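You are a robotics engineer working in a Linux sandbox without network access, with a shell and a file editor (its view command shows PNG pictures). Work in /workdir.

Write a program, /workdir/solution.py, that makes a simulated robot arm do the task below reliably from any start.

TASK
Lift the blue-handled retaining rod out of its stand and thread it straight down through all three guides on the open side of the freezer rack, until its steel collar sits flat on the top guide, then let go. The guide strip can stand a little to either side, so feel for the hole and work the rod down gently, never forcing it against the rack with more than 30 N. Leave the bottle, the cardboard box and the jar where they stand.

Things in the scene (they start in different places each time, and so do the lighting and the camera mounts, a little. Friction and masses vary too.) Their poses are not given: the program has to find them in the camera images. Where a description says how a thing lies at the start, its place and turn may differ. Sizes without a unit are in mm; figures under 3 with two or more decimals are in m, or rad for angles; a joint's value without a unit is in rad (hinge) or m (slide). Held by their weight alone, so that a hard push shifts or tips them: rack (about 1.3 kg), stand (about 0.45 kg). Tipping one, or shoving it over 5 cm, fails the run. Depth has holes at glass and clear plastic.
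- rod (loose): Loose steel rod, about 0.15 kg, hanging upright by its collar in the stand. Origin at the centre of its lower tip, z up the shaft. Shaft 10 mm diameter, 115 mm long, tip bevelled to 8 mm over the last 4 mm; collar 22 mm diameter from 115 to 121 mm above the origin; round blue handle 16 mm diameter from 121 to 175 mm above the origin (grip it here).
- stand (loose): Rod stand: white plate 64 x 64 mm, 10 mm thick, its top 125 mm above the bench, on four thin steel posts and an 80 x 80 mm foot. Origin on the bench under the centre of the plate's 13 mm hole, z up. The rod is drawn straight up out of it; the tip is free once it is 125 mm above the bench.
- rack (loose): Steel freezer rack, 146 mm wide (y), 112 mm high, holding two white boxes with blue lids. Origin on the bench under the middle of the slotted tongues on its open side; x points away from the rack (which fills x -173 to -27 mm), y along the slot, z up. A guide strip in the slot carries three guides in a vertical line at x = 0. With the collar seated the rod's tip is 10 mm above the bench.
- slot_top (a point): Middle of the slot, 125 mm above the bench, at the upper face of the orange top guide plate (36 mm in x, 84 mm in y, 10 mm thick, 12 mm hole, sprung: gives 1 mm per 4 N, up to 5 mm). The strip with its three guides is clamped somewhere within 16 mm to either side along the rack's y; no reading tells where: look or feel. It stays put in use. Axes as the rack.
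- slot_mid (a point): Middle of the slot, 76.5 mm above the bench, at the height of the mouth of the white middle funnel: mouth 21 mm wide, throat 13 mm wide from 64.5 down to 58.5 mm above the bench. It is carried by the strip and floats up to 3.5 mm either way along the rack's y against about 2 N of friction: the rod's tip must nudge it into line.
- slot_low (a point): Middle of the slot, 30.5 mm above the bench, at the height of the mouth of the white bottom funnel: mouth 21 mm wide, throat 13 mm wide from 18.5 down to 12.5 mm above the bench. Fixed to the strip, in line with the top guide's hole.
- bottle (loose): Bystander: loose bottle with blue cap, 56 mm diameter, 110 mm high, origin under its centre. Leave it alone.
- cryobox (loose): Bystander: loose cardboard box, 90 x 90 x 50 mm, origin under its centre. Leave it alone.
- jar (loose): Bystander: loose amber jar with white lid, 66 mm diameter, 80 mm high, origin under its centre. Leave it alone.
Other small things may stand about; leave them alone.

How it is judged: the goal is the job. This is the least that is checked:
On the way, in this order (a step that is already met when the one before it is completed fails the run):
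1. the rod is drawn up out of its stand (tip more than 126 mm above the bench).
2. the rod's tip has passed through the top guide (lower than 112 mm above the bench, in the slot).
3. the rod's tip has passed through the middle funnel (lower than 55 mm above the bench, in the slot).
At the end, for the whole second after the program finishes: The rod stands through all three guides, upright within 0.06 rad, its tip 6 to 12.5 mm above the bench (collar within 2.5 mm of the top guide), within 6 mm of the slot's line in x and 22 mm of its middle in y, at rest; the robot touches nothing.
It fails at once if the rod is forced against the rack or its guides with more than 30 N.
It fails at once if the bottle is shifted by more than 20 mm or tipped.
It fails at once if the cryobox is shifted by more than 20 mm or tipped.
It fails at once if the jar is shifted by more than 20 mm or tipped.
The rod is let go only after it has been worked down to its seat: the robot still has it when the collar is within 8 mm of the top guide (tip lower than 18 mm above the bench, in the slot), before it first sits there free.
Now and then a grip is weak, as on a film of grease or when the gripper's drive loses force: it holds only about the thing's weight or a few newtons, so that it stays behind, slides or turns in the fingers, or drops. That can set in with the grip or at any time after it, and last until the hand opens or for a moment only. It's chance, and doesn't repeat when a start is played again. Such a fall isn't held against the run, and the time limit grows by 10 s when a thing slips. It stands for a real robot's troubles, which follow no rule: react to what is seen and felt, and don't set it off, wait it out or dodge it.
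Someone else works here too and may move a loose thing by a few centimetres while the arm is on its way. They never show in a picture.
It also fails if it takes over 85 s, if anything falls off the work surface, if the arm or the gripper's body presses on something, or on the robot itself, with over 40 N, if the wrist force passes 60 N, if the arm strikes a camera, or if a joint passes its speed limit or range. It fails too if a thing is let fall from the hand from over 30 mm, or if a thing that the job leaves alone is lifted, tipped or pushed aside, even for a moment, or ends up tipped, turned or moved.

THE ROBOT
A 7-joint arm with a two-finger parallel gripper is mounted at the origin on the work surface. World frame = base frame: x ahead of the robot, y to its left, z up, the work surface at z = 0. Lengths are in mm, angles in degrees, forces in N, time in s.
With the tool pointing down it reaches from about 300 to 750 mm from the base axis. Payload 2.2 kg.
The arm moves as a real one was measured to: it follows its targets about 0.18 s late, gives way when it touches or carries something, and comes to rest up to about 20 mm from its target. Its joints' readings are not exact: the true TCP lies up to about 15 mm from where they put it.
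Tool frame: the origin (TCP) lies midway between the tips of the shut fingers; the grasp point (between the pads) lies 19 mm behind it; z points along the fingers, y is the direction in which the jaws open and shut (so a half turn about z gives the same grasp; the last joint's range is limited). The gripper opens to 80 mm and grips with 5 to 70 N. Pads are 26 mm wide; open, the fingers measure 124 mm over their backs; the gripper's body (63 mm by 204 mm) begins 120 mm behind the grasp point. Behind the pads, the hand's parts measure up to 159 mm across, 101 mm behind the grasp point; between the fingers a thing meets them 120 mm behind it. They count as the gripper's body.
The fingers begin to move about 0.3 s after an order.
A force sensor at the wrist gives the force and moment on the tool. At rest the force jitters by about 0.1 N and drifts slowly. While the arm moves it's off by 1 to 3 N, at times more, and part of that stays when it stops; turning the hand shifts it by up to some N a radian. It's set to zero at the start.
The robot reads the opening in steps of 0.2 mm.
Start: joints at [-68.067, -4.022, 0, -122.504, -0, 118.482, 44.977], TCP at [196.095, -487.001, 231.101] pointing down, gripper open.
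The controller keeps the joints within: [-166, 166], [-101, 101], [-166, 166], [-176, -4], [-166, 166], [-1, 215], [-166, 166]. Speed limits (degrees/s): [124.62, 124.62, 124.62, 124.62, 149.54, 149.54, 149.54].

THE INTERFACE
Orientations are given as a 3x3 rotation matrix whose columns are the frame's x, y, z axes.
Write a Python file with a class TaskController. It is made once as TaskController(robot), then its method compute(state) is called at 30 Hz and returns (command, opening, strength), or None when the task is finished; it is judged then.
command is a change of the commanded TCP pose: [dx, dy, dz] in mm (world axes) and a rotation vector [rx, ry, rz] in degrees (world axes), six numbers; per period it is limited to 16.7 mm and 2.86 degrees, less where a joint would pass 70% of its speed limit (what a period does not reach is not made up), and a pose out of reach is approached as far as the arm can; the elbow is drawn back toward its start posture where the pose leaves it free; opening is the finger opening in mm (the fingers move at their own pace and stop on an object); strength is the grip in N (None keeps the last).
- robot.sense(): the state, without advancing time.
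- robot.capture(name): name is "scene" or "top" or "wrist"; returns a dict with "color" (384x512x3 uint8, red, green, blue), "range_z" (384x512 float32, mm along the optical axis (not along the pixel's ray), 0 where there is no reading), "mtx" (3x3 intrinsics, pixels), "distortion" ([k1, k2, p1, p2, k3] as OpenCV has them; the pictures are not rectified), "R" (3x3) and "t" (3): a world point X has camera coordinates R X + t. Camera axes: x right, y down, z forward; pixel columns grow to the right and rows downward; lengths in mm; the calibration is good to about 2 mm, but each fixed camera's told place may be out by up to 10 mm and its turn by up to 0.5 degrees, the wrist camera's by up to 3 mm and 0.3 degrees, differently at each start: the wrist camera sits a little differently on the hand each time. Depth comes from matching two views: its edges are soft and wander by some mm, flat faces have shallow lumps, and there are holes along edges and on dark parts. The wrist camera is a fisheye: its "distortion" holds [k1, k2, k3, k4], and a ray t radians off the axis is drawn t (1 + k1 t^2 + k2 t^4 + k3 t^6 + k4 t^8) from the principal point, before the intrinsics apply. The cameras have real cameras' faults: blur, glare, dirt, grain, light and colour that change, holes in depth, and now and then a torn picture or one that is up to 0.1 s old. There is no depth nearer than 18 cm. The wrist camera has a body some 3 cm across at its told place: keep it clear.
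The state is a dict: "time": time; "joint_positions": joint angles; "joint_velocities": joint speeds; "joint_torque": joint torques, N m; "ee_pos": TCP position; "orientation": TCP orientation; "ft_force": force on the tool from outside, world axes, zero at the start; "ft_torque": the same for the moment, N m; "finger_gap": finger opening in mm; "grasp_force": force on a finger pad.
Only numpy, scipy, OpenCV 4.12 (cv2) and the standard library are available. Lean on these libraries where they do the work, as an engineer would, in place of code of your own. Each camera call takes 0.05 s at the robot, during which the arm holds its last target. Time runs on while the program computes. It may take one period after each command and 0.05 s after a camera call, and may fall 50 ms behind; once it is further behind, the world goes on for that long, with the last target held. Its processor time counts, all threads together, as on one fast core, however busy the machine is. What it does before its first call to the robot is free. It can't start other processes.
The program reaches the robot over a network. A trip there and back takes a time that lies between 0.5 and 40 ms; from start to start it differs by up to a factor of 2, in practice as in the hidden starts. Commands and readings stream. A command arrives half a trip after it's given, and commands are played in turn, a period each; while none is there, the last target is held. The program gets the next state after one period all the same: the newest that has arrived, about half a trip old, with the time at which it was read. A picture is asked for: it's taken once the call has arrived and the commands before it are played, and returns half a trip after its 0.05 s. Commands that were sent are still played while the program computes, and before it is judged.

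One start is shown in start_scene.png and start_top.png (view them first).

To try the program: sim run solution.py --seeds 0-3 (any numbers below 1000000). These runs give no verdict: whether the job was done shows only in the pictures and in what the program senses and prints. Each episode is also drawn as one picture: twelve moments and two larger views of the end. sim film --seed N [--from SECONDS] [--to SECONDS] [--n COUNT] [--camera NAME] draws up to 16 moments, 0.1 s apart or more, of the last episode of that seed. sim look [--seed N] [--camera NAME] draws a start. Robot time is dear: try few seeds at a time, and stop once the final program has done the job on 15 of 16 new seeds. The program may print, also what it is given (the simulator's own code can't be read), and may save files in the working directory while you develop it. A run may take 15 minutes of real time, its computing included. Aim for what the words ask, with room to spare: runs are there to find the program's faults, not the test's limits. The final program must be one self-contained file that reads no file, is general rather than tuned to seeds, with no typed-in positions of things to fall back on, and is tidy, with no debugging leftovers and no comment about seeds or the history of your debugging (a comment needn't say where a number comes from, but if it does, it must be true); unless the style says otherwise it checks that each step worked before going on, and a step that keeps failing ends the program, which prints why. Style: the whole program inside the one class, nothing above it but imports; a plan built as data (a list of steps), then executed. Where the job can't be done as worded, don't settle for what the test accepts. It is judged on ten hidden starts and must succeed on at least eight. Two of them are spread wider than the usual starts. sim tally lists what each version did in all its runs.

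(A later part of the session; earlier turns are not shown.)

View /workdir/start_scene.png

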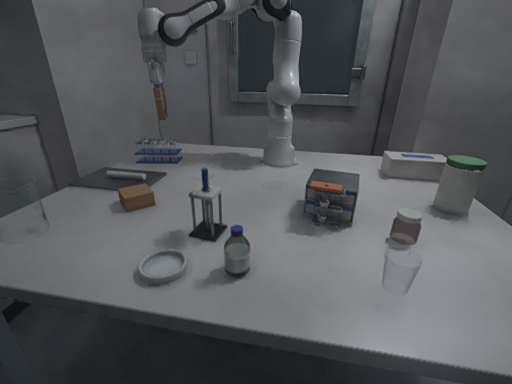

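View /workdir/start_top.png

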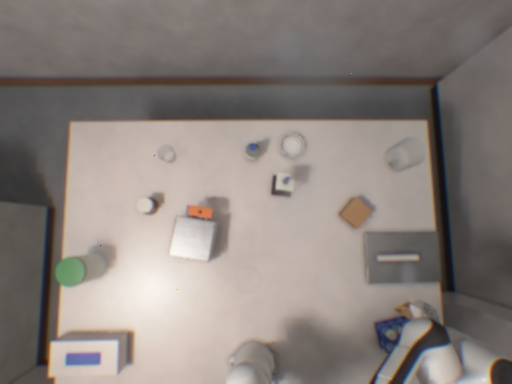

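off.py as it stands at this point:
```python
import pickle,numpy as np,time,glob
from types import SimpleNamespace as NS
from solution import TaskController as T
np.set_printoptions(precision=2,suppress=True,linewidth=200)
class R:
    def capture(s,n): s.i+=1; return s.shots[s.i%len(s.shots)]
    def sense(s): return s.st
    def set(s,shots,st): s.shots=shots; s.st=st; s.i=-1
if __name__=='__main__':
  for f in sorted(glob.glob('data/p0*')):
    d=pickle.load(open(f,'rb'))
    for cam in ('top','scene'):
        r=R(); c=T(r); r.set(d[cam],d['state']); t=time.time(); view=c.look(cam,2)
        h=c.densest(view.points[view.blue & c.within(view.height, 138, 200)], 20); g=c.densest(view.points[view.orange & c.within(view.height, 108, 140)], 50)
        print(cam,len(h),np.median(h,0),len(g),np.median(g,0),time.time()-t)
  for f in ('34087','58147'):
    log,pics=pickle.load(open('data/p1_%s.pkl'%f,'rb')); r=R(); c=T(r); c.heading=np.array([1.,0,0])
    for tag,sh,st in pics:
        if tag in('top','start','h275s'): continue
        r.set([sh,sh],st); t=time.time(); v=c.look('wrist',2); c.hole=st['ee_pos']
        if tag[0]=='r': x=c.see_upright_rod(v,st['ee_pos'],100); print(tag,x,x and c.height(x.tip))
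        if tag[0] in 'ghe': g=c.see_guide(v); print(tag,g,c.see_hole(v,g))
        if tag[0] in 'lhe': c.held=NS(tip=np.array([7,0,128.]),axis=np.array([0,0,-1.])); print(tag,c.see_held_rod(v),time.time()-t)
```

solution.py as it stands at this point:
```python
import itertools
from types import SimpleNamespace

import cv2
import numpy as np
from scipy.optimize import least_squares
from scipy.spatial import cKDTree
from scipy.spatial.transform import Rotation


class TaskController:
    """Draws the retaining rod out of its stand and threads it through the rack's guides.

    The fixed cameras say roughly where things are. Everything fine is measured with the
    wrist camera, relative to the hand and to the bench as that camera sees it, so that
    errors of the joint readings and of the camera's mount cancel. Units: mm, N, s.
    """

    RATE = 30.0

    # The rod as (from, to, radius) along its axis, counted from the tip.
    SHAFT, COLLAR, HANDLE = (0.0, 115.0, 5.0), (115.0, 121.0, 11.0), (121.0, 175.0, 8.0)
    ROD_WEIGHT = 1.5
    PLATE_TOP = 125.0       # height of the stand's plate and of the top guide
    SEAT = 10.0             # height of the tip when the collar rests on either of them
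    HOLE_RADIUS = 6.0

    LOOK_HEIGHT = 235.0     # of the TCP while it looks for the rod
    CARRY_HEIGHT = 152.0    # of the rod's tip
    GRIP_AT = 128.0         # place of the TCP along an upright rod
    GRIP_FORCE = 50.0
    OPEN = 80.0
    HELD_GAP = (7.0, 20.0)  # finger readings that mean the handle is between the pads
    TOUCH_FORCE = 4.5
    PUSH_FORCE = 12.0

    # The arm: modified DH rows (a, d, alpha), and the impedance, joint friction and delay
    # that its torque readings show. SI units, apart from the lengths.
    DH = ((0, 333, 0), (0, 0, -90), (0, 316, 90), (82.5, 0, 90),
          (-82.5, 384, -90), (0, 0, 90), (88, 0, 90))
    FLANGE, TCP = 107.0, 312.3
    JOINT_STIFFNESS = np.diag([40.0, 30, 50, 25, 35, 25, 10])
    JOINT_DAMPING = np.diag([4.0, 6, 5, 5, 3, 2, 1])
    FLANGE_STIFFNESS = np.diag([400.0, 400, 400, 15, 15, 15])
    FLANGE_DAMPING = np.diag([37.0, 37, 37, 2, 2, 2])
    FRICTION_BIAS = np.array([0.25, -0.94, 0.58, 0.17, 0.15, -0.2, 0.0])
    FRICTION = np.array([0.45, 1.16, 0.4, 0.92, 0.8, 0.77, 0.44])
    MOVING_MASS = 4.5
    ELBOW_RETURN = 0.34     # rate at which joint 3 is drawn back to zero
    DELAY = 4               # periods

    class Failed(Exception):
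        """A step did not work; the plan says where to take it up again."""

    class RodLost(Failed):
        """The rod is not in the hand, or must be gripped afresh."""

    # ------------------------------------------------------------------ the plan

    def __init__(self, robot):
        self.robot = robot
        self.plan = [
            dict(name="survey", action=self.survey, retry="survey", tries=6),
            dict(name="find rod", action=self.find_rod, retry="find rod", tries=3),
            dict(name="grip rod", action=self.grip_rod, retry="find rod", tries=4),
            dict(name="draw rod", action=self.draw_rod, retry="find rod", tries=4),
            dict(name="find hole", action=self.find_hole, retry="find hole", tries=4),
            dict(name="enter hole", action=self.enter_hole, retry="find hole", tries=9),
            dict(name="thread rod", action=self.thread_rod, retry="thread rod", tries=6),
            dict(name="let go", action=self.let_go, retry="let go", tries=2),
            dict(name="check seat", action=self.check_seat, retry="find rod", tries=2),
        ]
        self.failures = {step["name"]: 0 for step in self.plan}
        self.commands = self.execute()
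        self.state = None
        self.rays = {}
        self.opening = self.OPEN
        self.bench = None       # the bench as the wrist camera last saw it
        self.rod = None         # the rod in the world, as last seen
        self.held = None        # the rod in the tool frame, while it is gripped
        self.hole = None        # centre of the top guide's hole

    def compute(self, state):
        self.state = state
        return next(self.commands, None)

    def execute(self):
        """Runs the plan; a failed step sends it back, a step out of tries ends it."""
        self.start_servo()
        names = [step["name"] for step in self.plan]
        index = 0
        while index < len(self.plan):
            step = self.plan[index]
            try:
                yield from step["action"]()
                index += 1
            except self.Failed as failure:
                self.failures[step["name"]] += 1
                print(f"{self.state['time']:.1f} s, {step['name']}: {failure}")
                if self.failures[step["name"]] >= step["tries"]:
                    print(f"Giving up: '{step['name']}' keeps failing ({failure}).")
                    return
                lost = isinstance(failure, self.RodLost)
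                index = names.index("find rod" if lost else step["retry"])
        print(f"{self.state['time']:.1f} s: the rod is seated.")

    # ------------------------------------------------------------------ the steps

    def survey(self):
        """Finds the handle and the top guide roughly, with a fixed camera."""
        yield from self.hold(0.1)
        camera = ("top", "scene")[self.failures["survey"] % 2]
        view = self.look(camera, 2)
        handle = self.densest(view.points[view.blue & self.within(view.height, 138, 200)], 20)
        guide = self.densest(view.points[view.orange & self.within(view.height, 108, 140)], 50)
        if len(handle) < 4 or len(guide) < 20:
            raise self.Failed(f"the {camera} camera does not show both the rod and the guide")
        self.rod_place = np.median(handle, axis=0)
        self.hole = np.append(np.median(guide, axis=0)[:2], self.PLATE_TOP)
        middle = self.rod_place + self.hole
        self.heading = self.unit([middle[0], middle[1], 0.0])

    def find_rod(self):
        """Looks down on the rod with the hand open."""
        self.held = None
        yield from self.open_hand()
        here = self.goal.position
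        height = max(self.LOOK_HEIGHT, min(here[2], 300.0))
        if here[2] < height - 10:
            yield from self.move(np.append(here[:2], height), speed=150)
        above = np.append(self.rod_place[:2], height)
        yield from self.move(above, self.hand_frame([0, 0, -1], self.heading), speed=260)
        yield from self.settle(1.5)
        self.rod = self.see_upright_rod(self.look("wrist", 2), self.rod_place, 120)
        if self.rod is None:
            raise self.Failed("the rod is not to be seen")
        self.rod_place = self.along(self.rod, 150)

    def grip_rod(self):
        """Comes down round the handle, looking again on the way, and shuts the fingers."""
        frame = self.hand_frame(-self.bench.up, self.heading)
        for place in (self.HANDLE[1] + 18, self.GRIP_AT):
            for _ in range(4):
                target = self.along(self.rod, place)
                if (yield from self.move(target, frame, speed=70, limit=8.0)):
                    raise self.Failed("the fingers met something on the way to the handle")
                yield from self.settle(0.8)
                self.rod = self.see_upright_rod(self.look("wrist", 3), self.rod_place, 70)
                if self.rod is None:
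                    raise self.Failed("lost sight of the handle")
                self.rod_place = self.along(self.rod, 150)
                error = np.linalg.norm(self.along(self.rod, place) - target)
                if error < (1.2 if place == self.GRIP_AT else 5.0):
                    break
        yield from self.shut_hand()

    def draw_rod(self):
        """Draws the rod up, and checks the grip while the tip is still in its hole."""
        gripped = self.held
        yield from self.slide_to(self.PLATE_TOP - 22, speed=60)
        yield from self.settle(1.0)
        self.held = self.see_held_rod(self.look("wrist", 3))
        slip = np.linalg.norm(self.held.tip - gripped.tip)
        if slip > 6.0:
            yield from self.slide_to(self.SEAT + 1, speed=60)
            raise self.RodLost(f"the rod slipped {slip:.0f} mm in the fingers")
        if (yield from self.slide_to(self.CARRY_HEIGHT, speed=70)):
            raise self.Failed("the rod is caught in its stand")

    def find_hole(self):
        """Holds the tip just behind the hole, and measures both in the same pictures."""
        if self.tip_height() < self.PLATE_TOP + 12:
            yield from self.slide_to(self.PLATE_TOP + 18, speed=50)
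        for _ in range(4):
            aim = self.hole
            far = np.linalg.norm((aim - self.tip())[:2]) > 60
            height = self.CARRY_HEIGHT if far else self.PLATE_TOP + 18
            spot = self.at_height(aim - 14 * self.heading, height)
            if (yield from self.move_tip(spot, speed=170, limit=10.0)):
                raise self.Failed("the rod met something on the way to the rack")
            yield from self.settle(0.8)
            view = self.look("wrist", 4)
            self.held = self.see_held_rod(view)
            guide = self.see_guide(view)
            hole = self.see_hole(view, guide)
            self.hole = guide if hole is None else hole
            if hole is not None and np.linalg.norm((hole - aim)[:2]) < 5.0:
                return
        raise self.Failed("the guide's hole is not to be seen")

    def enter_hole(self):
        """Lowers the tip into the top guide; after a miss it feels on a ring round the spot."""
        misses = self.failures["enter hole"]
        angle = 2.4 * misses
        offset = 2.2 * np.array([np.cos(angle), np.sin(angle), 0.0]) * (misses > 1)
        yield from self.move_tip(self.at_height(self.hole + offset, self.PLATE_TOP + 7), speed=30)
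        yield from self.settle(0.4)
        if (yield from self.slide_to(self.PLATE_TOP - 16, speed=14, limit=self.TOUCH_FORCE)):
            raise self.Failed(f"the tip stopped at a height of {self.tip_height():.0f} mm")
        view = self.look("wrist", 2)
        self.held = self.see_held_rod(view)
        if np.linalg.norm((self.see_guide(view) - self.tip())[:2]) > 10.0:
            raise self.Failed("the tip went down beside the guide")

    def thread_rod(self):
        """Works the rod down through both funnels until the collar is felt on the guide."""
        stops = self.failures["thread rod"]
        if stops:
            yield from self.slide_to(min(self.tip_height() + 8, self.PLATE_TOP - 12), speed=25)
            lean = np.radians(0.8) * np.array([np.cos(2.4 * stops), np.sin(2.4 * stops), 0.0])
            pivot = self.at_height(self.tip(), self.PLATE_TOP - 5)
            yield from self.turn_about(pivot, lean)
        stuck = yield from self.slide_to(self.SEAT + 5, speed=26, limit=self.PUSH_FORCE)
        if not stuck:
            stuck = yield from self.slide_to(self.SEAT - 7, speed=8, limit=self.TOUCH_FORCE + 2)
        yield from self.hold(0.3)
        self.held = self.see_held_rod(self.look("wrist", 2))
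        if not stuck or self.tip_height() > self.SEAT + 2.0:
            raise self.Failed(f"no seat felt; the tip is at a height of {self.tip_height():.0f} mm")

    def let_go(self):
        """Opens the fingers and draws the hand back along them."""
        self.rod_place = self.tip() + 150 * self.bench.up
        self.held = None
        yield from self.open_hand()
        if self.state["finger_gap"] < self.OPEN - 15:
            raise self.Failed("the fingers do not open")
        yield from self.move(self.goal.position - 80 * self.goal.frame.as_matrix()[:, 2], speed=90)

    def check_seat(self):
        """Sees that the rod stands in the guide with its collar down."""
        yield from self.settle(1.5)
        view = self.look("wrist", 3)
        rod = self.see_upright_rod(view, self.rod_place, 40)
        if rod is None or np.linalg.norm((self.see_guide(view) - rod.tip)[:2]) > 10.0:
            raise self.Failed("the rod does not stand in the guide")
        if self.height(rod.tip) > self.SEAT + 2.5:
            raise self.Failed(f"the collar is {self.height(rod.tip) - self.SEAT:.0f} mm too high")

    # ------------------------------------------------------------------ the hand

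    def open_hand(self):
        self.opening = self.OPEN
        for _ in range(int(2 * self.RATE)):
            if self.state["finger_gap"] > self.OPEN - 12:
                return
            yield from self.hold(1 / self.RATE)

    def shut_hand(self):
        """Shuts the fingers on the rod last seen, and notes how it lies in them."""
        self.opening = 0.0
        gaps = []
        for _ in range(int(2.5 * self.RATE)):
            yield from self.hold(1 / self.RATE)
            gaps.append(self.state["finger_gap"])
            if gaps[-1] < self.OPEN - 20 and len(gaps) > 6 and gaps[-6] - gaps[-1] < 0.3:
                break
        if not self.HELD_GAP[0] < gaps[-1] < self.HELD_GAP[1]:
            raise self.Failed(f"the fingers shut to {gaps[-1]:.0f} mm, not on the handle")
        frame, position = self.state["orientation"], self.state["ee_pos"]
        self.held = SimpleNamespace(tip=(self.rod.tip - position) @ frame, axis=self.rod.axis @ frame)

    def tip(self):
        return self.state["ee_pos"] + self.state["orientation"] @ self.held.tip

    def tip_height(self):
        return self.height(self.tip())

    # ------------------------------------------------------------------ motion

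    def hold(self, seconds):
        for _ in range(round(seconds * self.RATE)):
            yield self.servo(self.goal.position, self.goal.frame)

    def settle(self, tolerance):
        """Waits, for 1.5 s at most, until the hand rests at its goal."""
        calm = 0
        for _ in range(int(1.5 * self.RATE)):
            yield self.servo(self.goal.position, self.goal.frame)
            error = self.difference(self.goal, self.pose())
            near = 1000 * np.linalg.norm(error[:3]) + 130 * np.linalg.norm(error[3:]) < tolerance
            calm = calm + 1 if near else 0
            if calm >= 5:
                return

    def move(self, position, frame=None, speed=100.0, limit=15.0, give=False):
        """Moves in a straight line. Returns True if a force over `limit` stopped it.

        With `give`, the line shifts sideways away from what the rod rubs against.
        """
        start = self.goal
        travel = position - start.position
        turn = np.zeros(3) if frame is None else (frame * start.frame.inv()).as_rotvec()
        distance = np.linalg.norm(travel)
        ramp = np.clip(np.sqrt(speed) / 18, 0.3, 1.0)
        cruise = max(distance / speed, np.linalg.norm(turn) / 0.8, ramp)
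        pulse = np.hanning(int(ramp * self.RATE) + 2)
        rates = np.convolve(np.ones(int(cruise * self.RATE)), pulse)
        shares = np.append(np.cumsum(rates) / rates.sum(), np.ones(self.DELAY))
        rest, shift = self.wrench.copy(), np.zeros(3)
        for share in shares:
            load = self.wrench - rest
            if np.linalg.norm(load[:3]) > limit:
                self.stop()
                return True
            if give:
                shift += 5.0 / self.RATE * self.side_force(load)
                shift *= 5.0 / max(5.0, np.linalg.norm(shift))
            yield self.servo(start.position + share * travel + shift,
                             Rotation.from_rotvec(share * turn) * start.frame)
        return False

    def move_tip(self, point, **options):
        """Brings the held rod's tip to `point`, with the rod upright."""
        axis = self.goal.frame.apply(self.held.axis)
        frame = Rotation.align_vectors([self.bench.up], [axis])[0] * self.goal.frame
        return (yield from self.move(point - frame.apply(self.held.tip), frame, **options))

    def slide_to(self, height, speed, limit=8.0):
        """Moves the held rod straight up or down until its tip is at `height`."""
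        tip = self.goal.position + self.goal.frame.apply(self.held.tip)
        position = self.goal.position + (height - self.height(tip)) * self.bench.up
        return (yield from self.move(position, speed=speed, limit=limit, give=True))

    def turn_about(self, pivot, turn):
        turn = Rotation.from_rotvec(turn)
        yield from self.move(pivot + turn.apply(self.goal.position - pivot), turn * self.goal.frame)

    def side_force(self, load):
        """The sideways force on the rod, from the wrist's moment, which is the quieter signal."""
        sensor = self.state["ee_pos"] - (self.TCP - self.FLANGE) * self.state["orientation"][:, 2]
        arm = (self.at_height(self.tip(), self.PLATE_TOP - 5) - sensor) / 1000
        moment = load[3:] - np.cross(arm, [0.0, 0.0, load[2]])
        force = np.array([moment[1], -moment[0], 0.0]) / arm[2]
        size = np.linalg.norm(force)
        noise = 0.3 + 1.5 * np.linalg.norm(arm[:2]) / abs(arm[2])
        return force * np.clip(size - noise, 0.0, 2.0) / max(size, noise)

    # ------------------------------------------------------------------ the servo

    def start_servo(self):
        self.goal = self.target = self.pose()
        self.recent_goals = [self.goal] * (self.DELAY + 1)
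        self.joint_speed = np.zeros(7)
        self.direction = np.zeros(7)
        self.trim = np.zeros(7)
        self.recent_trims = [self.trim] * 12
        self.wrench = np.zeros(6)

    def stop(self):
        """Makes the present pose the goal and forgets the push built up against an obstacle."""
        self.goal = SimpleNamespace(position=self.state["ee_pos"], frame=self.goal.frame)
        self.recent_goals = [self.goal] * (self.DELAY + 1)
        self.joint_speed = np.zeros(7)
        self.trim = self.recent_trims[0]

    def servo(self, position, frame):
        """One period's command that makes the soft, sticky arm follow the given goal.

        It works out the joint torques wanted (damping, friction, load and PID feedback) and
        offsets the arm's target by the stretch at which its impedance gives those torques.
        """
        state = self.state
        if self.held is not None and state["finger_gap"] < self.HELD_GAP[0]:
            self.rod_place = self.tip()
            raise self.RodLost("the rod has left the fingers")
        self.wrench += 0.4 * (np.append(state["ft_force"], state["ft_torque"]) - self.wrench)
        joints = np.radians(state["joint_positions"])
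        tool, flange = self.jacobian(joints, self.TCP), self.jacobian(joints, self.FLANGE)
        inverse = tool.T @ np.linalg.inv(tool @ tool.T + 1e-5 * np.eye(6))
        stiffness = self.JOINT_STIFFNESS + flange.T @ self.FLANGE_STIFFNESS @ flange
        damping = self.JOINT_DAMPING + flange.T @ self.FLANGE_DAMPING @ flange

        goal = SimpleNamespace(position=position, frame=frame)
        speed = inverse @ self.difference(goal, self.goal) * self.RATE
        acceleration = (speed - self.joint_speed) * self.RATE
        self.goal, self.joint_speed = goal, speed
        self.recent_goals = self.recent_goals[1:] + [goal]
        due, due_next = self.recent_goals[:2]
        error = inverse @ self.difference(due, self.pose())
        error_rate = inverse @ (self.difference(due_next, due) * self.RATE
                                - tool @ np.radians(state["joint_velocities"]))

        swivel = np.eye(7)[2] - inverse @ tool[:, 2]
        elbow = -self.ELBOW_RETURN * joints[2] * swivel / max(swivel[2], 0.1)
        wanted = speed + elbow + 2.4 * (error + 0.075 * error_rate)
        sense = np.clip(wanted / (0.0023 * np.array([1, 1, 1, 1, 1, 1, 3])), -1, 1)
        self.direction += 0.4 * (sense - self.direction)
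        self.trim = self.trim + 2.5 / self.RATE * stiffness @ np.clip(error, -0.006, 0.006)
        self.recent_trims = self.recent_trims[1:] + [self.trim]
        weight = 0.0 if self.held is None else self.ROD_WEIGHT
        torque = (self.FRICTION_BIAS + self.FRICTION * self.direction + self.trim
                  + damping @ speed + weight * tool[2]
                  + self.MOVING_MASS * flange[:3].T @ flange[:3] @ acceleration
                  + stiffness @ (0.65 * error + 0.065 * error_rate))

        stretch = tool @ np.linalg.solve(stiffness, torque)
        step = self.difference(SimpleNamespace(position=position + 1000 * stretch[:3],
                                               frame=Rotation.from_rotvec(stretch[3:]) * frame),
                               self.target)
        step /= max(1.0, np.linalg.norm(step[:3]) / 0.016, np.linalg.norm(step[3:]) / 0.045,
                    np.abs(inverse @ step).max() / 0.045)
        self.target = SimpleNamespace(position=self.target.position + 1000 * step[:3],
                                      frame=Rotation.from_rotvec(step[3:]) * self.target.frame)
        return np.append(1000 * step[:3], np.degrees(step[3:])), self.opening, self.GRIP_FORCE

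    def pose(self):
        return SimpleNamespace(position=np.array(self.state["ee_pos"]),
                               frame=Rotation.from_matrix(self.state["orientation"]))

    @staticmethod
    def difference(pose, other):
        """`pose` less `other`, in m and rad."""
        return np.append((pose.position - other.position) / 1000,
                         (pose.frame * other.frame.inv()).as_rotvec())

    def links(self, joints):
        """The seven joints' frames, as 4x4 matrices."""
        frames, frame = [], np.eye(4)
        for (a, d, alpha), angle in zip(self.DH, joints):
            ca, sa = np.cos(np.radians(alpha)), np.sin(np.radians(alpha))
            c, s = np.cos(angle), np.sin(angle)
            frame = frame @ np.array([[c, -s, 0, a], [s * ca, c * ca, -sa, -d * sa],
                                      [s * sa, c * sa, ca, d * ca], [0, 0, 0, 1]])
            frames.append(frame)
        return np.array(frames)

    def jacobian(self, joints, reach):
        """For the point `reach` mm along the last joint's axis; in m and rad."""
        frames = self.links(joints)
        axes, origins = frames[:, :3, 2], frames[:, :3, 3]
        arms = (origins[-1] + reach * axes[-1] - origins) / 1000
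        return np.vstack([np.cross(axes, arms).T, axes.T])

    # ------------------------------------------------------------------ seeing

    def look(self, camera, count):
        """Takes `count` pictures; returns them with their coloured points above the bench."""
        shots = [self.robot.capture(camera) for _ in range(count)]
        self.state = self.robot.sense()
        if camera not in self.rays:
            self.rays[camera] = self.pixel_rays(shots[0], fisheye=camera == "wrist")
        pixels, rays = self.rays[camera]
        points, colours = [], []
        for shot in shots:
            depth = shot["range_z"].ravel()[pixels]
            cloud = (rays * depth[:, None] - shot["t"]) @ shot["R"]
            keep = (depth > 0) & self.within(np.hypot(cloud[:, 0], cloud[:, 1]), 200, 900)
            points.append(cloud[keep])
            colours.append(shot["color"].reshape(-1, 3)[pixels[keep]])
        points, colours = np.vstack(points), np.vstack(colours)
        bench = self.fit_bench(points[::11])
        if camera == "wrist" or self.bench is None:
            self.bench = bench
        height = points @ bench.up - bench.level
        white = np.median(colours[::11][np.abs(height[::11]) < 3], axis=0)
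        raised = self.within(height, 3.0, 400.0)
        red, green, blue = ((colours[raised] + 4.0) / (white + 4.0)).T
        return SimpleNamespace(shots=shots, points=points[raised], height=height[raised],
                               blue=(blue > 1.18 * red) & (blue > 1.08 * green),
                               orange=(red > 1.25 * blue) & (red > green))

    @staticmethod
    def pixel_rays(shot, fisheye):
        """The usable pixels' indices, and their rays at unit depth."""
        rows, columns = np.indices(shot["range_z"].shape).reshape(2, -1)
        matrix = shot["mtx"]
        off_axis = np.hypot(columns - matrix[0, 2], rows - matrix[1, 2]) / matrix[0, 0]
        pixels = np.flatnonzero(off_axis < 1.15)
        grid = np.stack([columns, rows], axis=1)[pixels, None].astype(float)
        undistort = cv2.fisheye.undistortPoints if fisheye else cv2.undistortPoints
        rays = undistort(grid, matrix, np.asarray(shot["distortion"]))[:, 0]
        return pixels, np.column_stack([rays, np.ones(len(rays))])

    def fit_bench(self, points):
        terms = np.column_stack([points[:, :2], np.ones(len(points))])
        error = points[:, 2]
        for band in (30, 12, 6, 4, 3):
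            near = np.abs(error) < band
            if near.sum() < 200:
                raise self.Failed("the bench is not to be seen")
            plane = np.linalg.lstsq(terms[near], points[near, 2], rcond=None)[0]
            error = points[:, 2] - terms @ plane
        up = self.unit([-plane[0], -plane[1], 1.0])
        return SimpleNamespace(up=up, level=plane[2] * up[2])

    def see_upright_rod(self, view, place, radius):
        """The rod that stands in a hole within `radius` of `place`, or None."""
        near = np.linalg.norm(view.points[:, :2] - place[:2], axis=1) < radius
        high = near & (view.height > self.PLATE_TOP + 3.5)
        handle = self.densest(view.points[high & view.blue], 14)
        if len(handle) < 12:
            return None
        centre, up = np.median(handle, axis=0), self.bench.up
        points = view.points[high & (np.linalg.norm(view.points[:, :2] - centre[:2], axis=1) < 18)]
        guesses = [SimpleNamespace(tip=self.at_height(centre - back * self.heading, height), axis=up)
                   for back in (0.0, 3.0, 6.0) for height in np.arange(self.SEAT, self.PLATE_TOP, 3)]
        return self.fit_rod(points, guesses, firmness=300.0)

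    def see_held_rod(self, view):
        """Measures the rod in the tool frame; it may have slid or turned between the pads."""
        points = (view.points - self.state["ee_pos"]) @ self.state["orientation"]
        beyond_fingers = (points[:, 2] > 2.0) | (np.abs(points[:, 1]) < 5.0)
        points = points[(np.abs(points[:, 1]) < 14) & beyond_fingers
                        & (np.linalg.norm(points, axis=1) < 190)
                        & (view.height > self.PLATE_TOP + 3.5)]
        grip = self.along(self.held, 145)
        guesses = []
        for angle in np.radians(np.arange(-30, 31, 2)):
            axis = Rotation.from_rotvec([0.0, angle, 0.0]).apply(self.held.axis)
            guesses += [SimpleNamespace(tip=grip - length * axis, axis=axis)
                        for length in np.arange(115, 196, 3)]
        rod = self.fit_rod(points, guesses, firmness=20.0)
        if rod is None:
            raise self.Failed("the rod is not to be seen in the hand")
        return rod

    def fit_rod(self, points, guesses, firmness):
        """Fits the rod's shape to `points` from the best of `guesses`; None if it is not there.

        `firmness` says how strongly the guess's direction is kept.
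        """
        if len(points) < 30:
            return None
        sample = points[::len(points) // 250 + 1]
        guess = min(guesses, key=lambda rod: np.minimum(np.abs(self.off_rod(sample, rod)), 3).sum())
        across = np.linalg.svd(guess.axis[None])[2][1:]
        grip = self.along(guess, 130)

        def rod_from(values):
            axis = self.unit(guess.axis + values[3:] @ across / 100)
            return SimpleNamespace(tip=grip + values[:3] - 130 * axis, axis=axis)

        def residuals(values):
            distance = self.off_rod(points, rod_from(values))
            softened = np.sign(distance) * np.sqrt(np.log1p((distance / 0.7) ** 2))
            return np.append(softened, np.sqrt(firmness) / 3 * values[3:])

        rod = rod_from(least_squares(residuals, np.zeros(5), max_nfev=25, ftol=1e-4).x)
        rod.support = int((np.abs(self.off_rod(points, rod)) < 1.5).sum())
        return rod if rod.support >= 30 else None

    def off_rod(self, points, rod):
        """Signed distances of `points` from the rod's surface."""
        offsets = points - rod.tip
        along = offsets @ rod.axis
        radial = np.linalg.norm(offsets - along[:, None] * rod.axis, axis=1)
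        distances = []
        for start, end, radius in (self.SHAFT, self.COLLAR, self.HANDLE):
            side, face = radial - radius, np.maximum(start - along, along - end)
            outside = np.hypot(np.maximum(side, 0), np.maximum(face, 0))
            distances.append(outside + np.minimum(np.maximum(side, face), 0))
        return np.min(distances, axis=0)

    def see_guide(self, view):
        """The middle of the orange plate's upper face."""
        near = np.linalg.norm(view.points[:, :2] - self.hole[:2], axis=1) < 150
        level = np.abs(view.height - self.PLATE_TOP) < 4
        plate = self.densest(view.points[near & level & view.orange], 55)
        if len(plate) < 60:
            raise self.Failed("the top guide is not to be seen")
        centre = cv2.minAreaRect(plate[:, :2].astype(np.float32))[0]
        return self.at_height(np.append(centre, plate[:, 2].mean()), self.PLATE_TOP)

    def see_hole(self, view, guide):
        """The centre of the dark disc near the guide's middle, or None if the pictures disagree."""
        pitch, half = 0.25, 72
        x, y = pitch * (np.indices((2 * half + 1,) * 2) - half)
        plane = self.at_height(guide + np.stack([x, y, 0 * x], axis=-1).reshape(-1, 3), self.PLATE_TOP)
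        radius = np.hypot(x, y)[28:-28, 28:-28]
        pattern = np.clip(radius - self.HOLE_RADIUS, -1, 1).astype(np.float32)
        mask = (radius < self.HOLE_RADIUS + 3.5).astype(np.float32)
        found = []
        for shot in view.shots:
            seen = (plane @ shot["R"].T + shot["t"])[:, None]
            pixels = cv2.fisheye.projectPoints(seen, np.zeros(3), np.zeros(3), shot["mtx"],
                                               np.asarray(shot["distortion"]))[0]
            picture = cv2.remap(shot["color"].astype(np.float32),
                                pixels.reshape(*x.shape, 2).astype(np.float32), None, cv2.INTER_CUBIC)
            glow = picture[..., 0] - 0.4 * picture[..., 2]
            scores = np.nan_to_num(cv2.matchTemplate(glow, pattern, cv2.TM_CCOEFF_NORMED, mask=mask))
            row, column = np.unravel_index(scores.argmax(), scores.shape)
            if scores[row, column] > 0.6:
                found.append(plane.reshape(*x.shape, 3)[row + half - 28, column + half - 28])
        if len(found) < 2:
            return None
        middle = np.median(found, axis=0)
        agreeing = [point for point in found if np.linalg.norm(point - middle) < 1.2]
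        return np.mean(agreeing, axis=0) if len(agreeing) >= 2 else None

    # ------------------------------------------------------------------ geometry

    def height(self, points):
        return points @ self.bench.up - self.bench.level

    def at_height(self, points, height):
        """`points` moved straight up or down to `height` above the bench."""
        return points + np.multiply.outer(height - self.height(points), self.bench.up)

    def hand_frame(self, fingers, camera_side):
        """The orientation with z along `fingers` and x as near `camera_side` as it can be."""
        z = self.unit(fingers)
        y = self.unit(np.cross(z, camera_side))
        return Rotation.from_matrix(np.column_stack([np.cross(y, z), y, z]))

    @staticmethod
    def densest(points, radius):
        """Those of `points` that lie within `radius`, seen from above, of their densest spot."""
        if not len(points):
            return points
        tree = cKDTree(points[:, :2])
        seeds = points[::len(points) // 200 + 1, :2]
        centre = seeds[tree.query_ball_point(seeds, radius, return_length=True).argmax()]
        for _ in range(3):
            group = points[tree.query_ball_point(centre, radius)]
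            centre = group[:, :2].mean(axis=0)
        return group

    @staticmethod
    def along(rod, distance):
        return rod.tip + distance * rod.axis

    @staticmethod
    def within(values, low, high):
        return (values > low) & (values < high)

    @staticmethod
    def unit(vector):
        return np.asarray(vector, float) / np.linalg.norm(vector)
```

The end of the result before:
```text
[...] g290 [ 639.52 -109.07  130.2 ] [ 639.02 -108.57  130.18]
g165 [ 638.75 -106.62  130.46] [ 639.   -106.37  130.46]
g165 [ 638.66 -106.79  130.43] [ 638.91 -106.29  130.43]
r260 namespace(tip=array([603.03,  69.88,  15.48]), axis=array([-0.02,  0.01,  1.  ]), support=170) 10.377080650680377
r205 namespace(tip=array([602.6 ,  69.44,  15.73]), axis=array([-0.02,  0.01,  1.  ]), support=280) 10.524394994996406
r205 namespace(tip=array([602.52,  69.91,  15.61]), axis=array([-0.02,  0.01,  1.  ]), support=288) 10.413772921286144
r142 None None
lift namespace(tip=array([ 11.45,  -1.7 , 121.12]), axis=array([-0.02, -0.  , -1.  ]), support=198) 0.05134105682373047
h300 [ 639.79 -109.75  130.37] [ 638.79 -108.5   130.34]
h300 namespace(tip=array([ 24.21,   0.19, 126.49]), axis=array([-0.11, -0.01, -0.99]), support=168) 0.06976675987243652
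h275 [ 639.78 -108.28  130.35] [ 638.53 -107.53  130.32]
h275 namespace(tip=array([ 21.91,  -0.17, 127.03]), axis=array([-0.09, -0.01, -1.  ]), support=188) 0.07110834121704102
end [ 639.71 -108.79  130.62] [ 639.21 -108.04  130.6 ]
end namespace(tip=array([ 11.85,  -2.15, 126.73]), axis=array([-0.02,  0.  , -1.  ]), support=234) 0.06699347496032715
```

```bash
cd /workdir; cat > ed.py <<'E'
import re
def sub(a,b,f='solution.py'):
    s=open(f).read(); assert s.count(a)==1,(s.count(a),a); open(f,'w').write(s.replace(a,b))
def meth(name,new,f='solution.py'):
    s=open(f).read(); m=re.search(r'    def %s\(.*?(?=\n    (?:def |@|# ---))'%name,s,re.S); assert m,name
    open(f,'w').write(s[:m.start()]+new.strip('\n')+'\n'+s[m.end():] if new.strip() else s[:m.start()]+s[m.end()+1:])
E
cat > e1.py <<'E'
from ed import *
sub('import itertools\n','')
sub('''        raised = self.within(height, 3.0, 400.0)
        red, green, blue = ((colours[raised] + 4.0) / (white + 4.0)).T
        return SimpleNamespace(shots=shots, points=points[raised], height=height[raised],
''','''        in_hand = (points - self.state["ee_pos"]) @ self.state["orientation"]
        jaw = max(5.0, self.state["finger_gap"] / 2 - 8)
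        fingers = (in_hand[:, 2] < 2.0) & (np.abs(in_hand[:, 1]) > jaw) & (np.abs(in_hand[:, 0]) < 30)
        keep = (height > 3.0) & ~fingers
        red, green, blue = ((colours[keep] + 4.0) / (white + 4.0)).T
        return SimpleNamespace(shots=shots, eye=-shots[0]["t"] @ shots[0]["R"],
                               points=points[keep], height=height[keep],
''')
meth('see_upright_rod','''
    def see_upright_rod(self, view, place, radius):
        """The rod that stands in a hole within `radius` of `place`, or None."""
        near = np.linalg.norm(view.points[:, :2] - place[:2], axis=1) < radius
        high = near & (view.height > self.PLATE_TOP + 3.5)
        marked = high & view.blue
        handle = self.densest(view.points[marked if marked.sum() > 20 else high], 14)
        if len(handle) < 12:
            return None
        centre, up = np.median(handle, axis=0), self.bench.up
        points = view.points[high & (np.linalg.norm(view.points[:, :2] - centre[:2], axis=1) < 20)]
        away = self.unit(np.append((centre - view.eye)[:2], 0.0))
        guesses = [SimpleNamespace(tip=self.at_height(centre + back * away, self.SEAT), axis=up)
                   for back in (-2.0, 1.0, 4.0, 7.0)]
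        return self.fit_rod(points, view.eye, guesses, np.arange(0, 115, 2), firmness=8.0)
''')
meth('see_held_rod','''
    def see_held_rod(self, view):
        """Measures the rod in the tool frame; it may have slid or turned between the pads."""
        position, frame = self.state["ee_pos"], self.state["orientation"]
        points = (view.points[view.height > self.PLATE_TOP + 3.5] - position) @ frame
        points = points[(np.abs(points[:, 1]) < 14) & (np.linalg.norm(points, axis=1) < 190)]
        grip = self.along(self.held, 145)
        axes = Rotation.from_rotvec(np.outer(np.arange(-30, 31, 2), [0, 1, 0]), degrees=True)
        guesses = [SimpleNamespace(tip=grip + [shift, 0, 0] - 145 * axis, axis=axis)
                   for axis in axes.apply(self.held.axis) for shift in (-6, -3, 0, 3, 6)]
        rod = self.fit_rod(points, (view.eye - position) @ frame, guesses,
                           np.arange(-50, 31, 2), firmness=0.3)
        if rod is None:
            raise self.Failed("the rod is not to be seen in the hand")
        return rod
''')
meth('fit_rod','''
    def fit_rod(self, points, eye, guesses, slides, firmness):
        """Fits the rod's shape to `points` seen from `eye`; None if it is not there.

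        The fit starts from the best of `guesses`, slid along its axis by the best of `slides`.
        `firmness` says how strongly that guess's direction is kept.
        """
        if len(points) < 30:
            return None
        sample = points[::len(points) // 250 + 1]

        def misfit(rod):
            return np.minimum(np.abs(self.off_rod(sample, eye, rod)), 3.0).sum()

        shift = np.zeros(3)
        for _ in range(2):
            line = min(guesses, key=lambda rod: misfit(self.rod_at(rod.tip + shift, rod.axis)))
            guess = min((self.rod_at(self.along(line, slide), line.axis) for slide in slides), key=misfit)
            shift = guess.tip - line.tip
        across = np.linalg.svd(guess.axis[None])[2][1:]

        def adjusted(values):
            axis = self.unit(guess.axis + values[3:] @ across / 100)
            return self.rod_at(self.along(guess, 130) + values[:3] - 130 * axis, axis)

        def residuals(values):
            distance = self.off_rod(points, eye, adjusted(values))
            softened = np.sign(distance) * np.sqrt(np.log1p((distance / 0.7) ** 2))
            return np.append(softened, firmness * values[3:])

        rod = adjusted(least_squares(residuals, np.zeros(5), max_nfev=25, ftol=1e-4).x)
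        rod.support = int((np.abs(self.off_rod(points, eye, rod)) < 1.5).sum())
        return rod if rod.support >= 30 else None
''')
meth('off_rod','''
    def off_rod(self, points, eye, rod):
        """Signed distances of `points` from the rod's surface, less the shaft's hidden side."""
        offsets = points - rod.tip
        along = offsets @ rod.axis
        radial = np.linalg.norm(offsets - along[:, None] * rod.axis, axis=1)
        distances = []
        for start, end, radius in (self.SHAFT, self.COLLAR, self.HANDLE):
            side, face = radial - radius, np.maximum(start - along, along - end)
            outside = np.hypot(np.maximum(side, 0), np.maximum(face, 0))
            distances.append(outside + np.minimum(np.maximum(side, face), 0))
        to_eye = eye - rod.tip
        behind = -offsets @ self.unit(to_eye - (to_eye @ rod.axis) * rod.axis)
        distances[0] = np.where(behind > 0, np.hypot(distances[0], behind), distances[0])
        return np.min(distances, axis=0)
''')
sub('''    @staticmethod
    def along(''','''    @staticmethod
    def rod_at(tip, axis):
        """A rod's pose: the centre of its tip, and the direction from there to the handle."""
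        return SimpleNamespace(tip=tip, axis=axis)

    @staticmethod
    def along(''')
sub('SimpleNamespace(tip=self.at_height(centre + back * away, self.SEAT), axis=up)','self.rod_at(self.at_height(centre + back * away, self.SEAT), up)')
sub('SimpleNamespace(tip=grip + [shift, 0, 0] - 145 * axis, axis=axis)','self.rod_at(grip + [shift, 0, 0] - 145 * axis, axis)')
sub('SimpleNamespace(tip=(self.rod.tip - position) @ frame, axis=self.rod.axis @ frame)','self.rod_at((self.rod.tip - position) @ frame, self.rod.axis @ frame)')
E
python3 e1.py; export OMP_NUM_THREADS=1 OPENBLAS_NUM_THREADS=1; python3 off.py | grep -E "^(r|l|h.* n|e.* n)"
cat > go.sh <<'E'
cat solution.py devtail.py $2 > dev.py; sim run dev.py --seeds $1 2>&1
E
sh go.sh 0-1
```

```text
r260 namespace(tip=array([ 679.57, -101.  ,   17.38]), axis=array([-0.01,  0.01,  1.  ]), support=180) 10.022549703337905
r205 namespace(tip=array([679.11, -99.92,  17.14]), axis=array([-0.01,  0.01,  1.  ]), support=294) 9.879752648116538
r205 namespace(tip=array([679.32, -99.96,  17.2 ]), axis=array([-0.01,  0.01,  1.  ]), support=282) 9.912830352790056
r142 namespace(tip=array([679.43, -99.14,  17.21]), axis=array([-0.01,  0.01,  1.  ]), support=168) 10.063940109958477
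lift namespace(tip=array([ 11.16,   0.75, 124.9 ]), axis=array([-0.,  0., -1.]), support=210) 0.035764455795288086
h300 namespace(tip=array([ 10.94,   0.83, 124.43]), axis=array([-0., -0., -1.]), support=214) 0.052262067794799805
h275 namespace(tip=array([ 11.59,   0.89, 124.51]), axis=array([-0.01,  0.  , -1.  ]), support=218) 0.05190229415893555
end namespace(tip=array([ 10.75,   0.79, 124.61]), axis=array([-0.,  0., -1.]), support=212) 0.053708791732788086
r260 namespace(tip=array([603.02,  69.87,  15.48]), axis=array([-0.02,  0.01,  1.  ]), support=170) 10.375751899579463
r205 namespace(tip=array([602.56,  69.39,  15.68]), axis=array([-0.02,  0.01,  1.  ]), support=280) 10.480254326545097
r205 namespace(tip=array([602.42,  69.93,  15.61]), axis=array([-0.02,  0.01,  1.  ]), support=288) 10.415940319859605
r142 namespace(tip=array([601.58,  71.03,  15.69]), axis=array([-0.02,  0.01,  1.  ]), support=192) 10.645337821041263
lift namespace(tip=array([ 11.24,  -1.67, 126.62]), axis=array([-0.02, -0.  , -1.  ]), support=224) 0.04459333419799805
h300 namespace(tip=array([ 11.97,  -1.98, 126.86]), axis=array([-0.02,  0.  , -1.  ]), support=236) 0.05420875549316406
h275 namespace(tip=array([ 12.11,  -2.46, 126.95]), axis=array([-0.02,  0.01, -1.  ]), support=240) 0.04967355728149414
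end namespace(tip=array([ 11.74,  -2.17, 126.74]), axis=array([-0.02,  0.  , -1.  ]), support=234) 0.05433368682861328
seed 0: ran (33.86 s, 0.3 s of it while the program computed)
  peaks (forces smoothed over 0.04 s; joint_speed as a share of its limit): {'wrist_N': 5.88, 'joint_speed': 0.33}
  printed:
      0.0 > survey
      0.2 > find rod
      4.0   rod (array([ 679.8 , -101.15,   16.93]), 'h 9.9', 209, 'in tool', array([ 3.34,  9.8 , 90.3 ]))
      4.0 > grip rod
      5.5   rod (array([ 679.9 , -100.16,   17.03]), 'h 9.9', 418, 'in tool', array([ 0.46, -1.12, 65.15]))
      7.8   rod (array([679.56, -99.33,  17.29]), 'h 10.2', 326, 'in tool', array([-0.55, -0.8 , -0.28]))
      9.0 > draw rod
      11.5   held [ -0.15   0.03 127.65] [-0.06  0.5 ] 319 gap 13.0 tip [678.22 -99.3  109.87] h 102.5
      12.8 > find hole
      16.2   held [ -0.22   0.65 127.71] [0.02 0.42] 472 gap 13.0 tip [588.24 203.97 154.58] h 147.6
      16.2   guide [606.35 196.74 132.33]
      16.2   hole [605.66 197.05 132.31]
      18.4   held [ -0.29   0.43 127.87] [0.02 0.34] 455 gap 13.0 tip [591.2  196.01 149.89] h 142.9
      18.4   guide [606.24 196.04 132.29]
      18.4   hole [605.61 196.79 132.27]
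      18.4 > enter hole
      23.2   held [ -0.09   0.25 128.12] [-0.03  0.43] 226 gap 13.0 tip [606.15 197.01 115.86] h 108.8
      23.2   guide [605.48 196.09 132.02]
      23.2 > thread rod
      29.6   held [ -0.34   1.14 127.08] [-0.2   0.08] 116 gap 13.0 tip [608.23 198.32  16.11] h 9.3
      29.6 > let go
      32.1 > check seat
      32.5   rod (array([607.8 , 198.03,  16.32]), 'h 9.3', 365, 'in tool', array([-0.16,  1.87, 77.55]))
      32.5   guide [605.19 196.61 131.96]
    32.5 s: the rod is seated.
    saved 34316
seed 1: ran (35.61 s, 0.23 s of it while the program computed)
  peaks (forces smoothed over 0.04 s; joint_speed as a share of its limit): {'wrist_N': 6.73, 'joint_speed': 0.26}
  printed:
      0.0 > survey
      0.2 > find rod
      4.3   rod (array([602.84,  69.32,  15.49]), 'h 10.5', 214, 'in tool', array([13.63, 14.12, 91.26]))
      4.3 > grip rod
      6.4   rod (array([602.29,  69.92,  15.3 ]), 'h 10.4', 413, 'in tool', array([-0.42, -0.38, 65.54]))
      8.9   rod (array([601.86,  71.19,  15.43]), 'h 10.5', 318, 'in tool', array([-0.52, -0.92,  0.43]))
      10.3   rod (array([601.95,  71.07,  15.15]), 'h 10.2', 312, 'in tool', array([ 0.26, -0.04, -0.08]))
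      11.6 > draw rod
      14.1   held [ -0.35  -2.03 128.14] [0.21 0.3 ] 325 gap 13.0 tip [600.41  72.3  107.51] h 102.6
      15.4 > find hole
      18.2   held [ -0.16  -1.95 127.83] [0.21 0.07] 431 gap 13.0 tip [614.82 -95.24 159.09] h 154.1
      18.2   guide [ 639.33 -108.62  130.55]
      18.2   hole [ 639.2  -108.62  130.55]
      20.3   held [ -0.17  -1.88 128.01] [0.2  0.14] 462 gap 13.0 tip [ 625.36 -108.31  148.5 ] h 143.4
      20.3   guide [ 639.19 -108.54  130.31]
      20.3   hole [ 638.5  -108.54  130.3 ]
      20.3 > enter hole
      25.1   held [ -0.14  -2.03 127.71] [0.23 0.27] 217 gap 13.0 tip [ 638.78 -108.37  114.3 ] h 109.0
      25.1   guide [ 639.51 -108.43  130.31]
      25.1 > thread rod
      31.4   held [ -1.38  -2.55 126.88] [0.66 0.45] 108 gap 13.0 tip [ 639.7  -107.85   15.26] h 10.0
      31.4 > let go
      33.8 > check seat
      34.2   rod (array([ 640.37, -109.71,   15.18]), 'h 9.9', 365, 'in tool', array([-0.51, -0.33, 77.63]))
      34.2   guide [ 639.38 -108.09  130.31]
    34.2 s: the rod is seated.
    saved 80443
seed 0 drawn, picture: /workdir/pics/film_10_0.png
seed 1 drawn, picture: /workdir/pics/film_10_1.png
2 run
```

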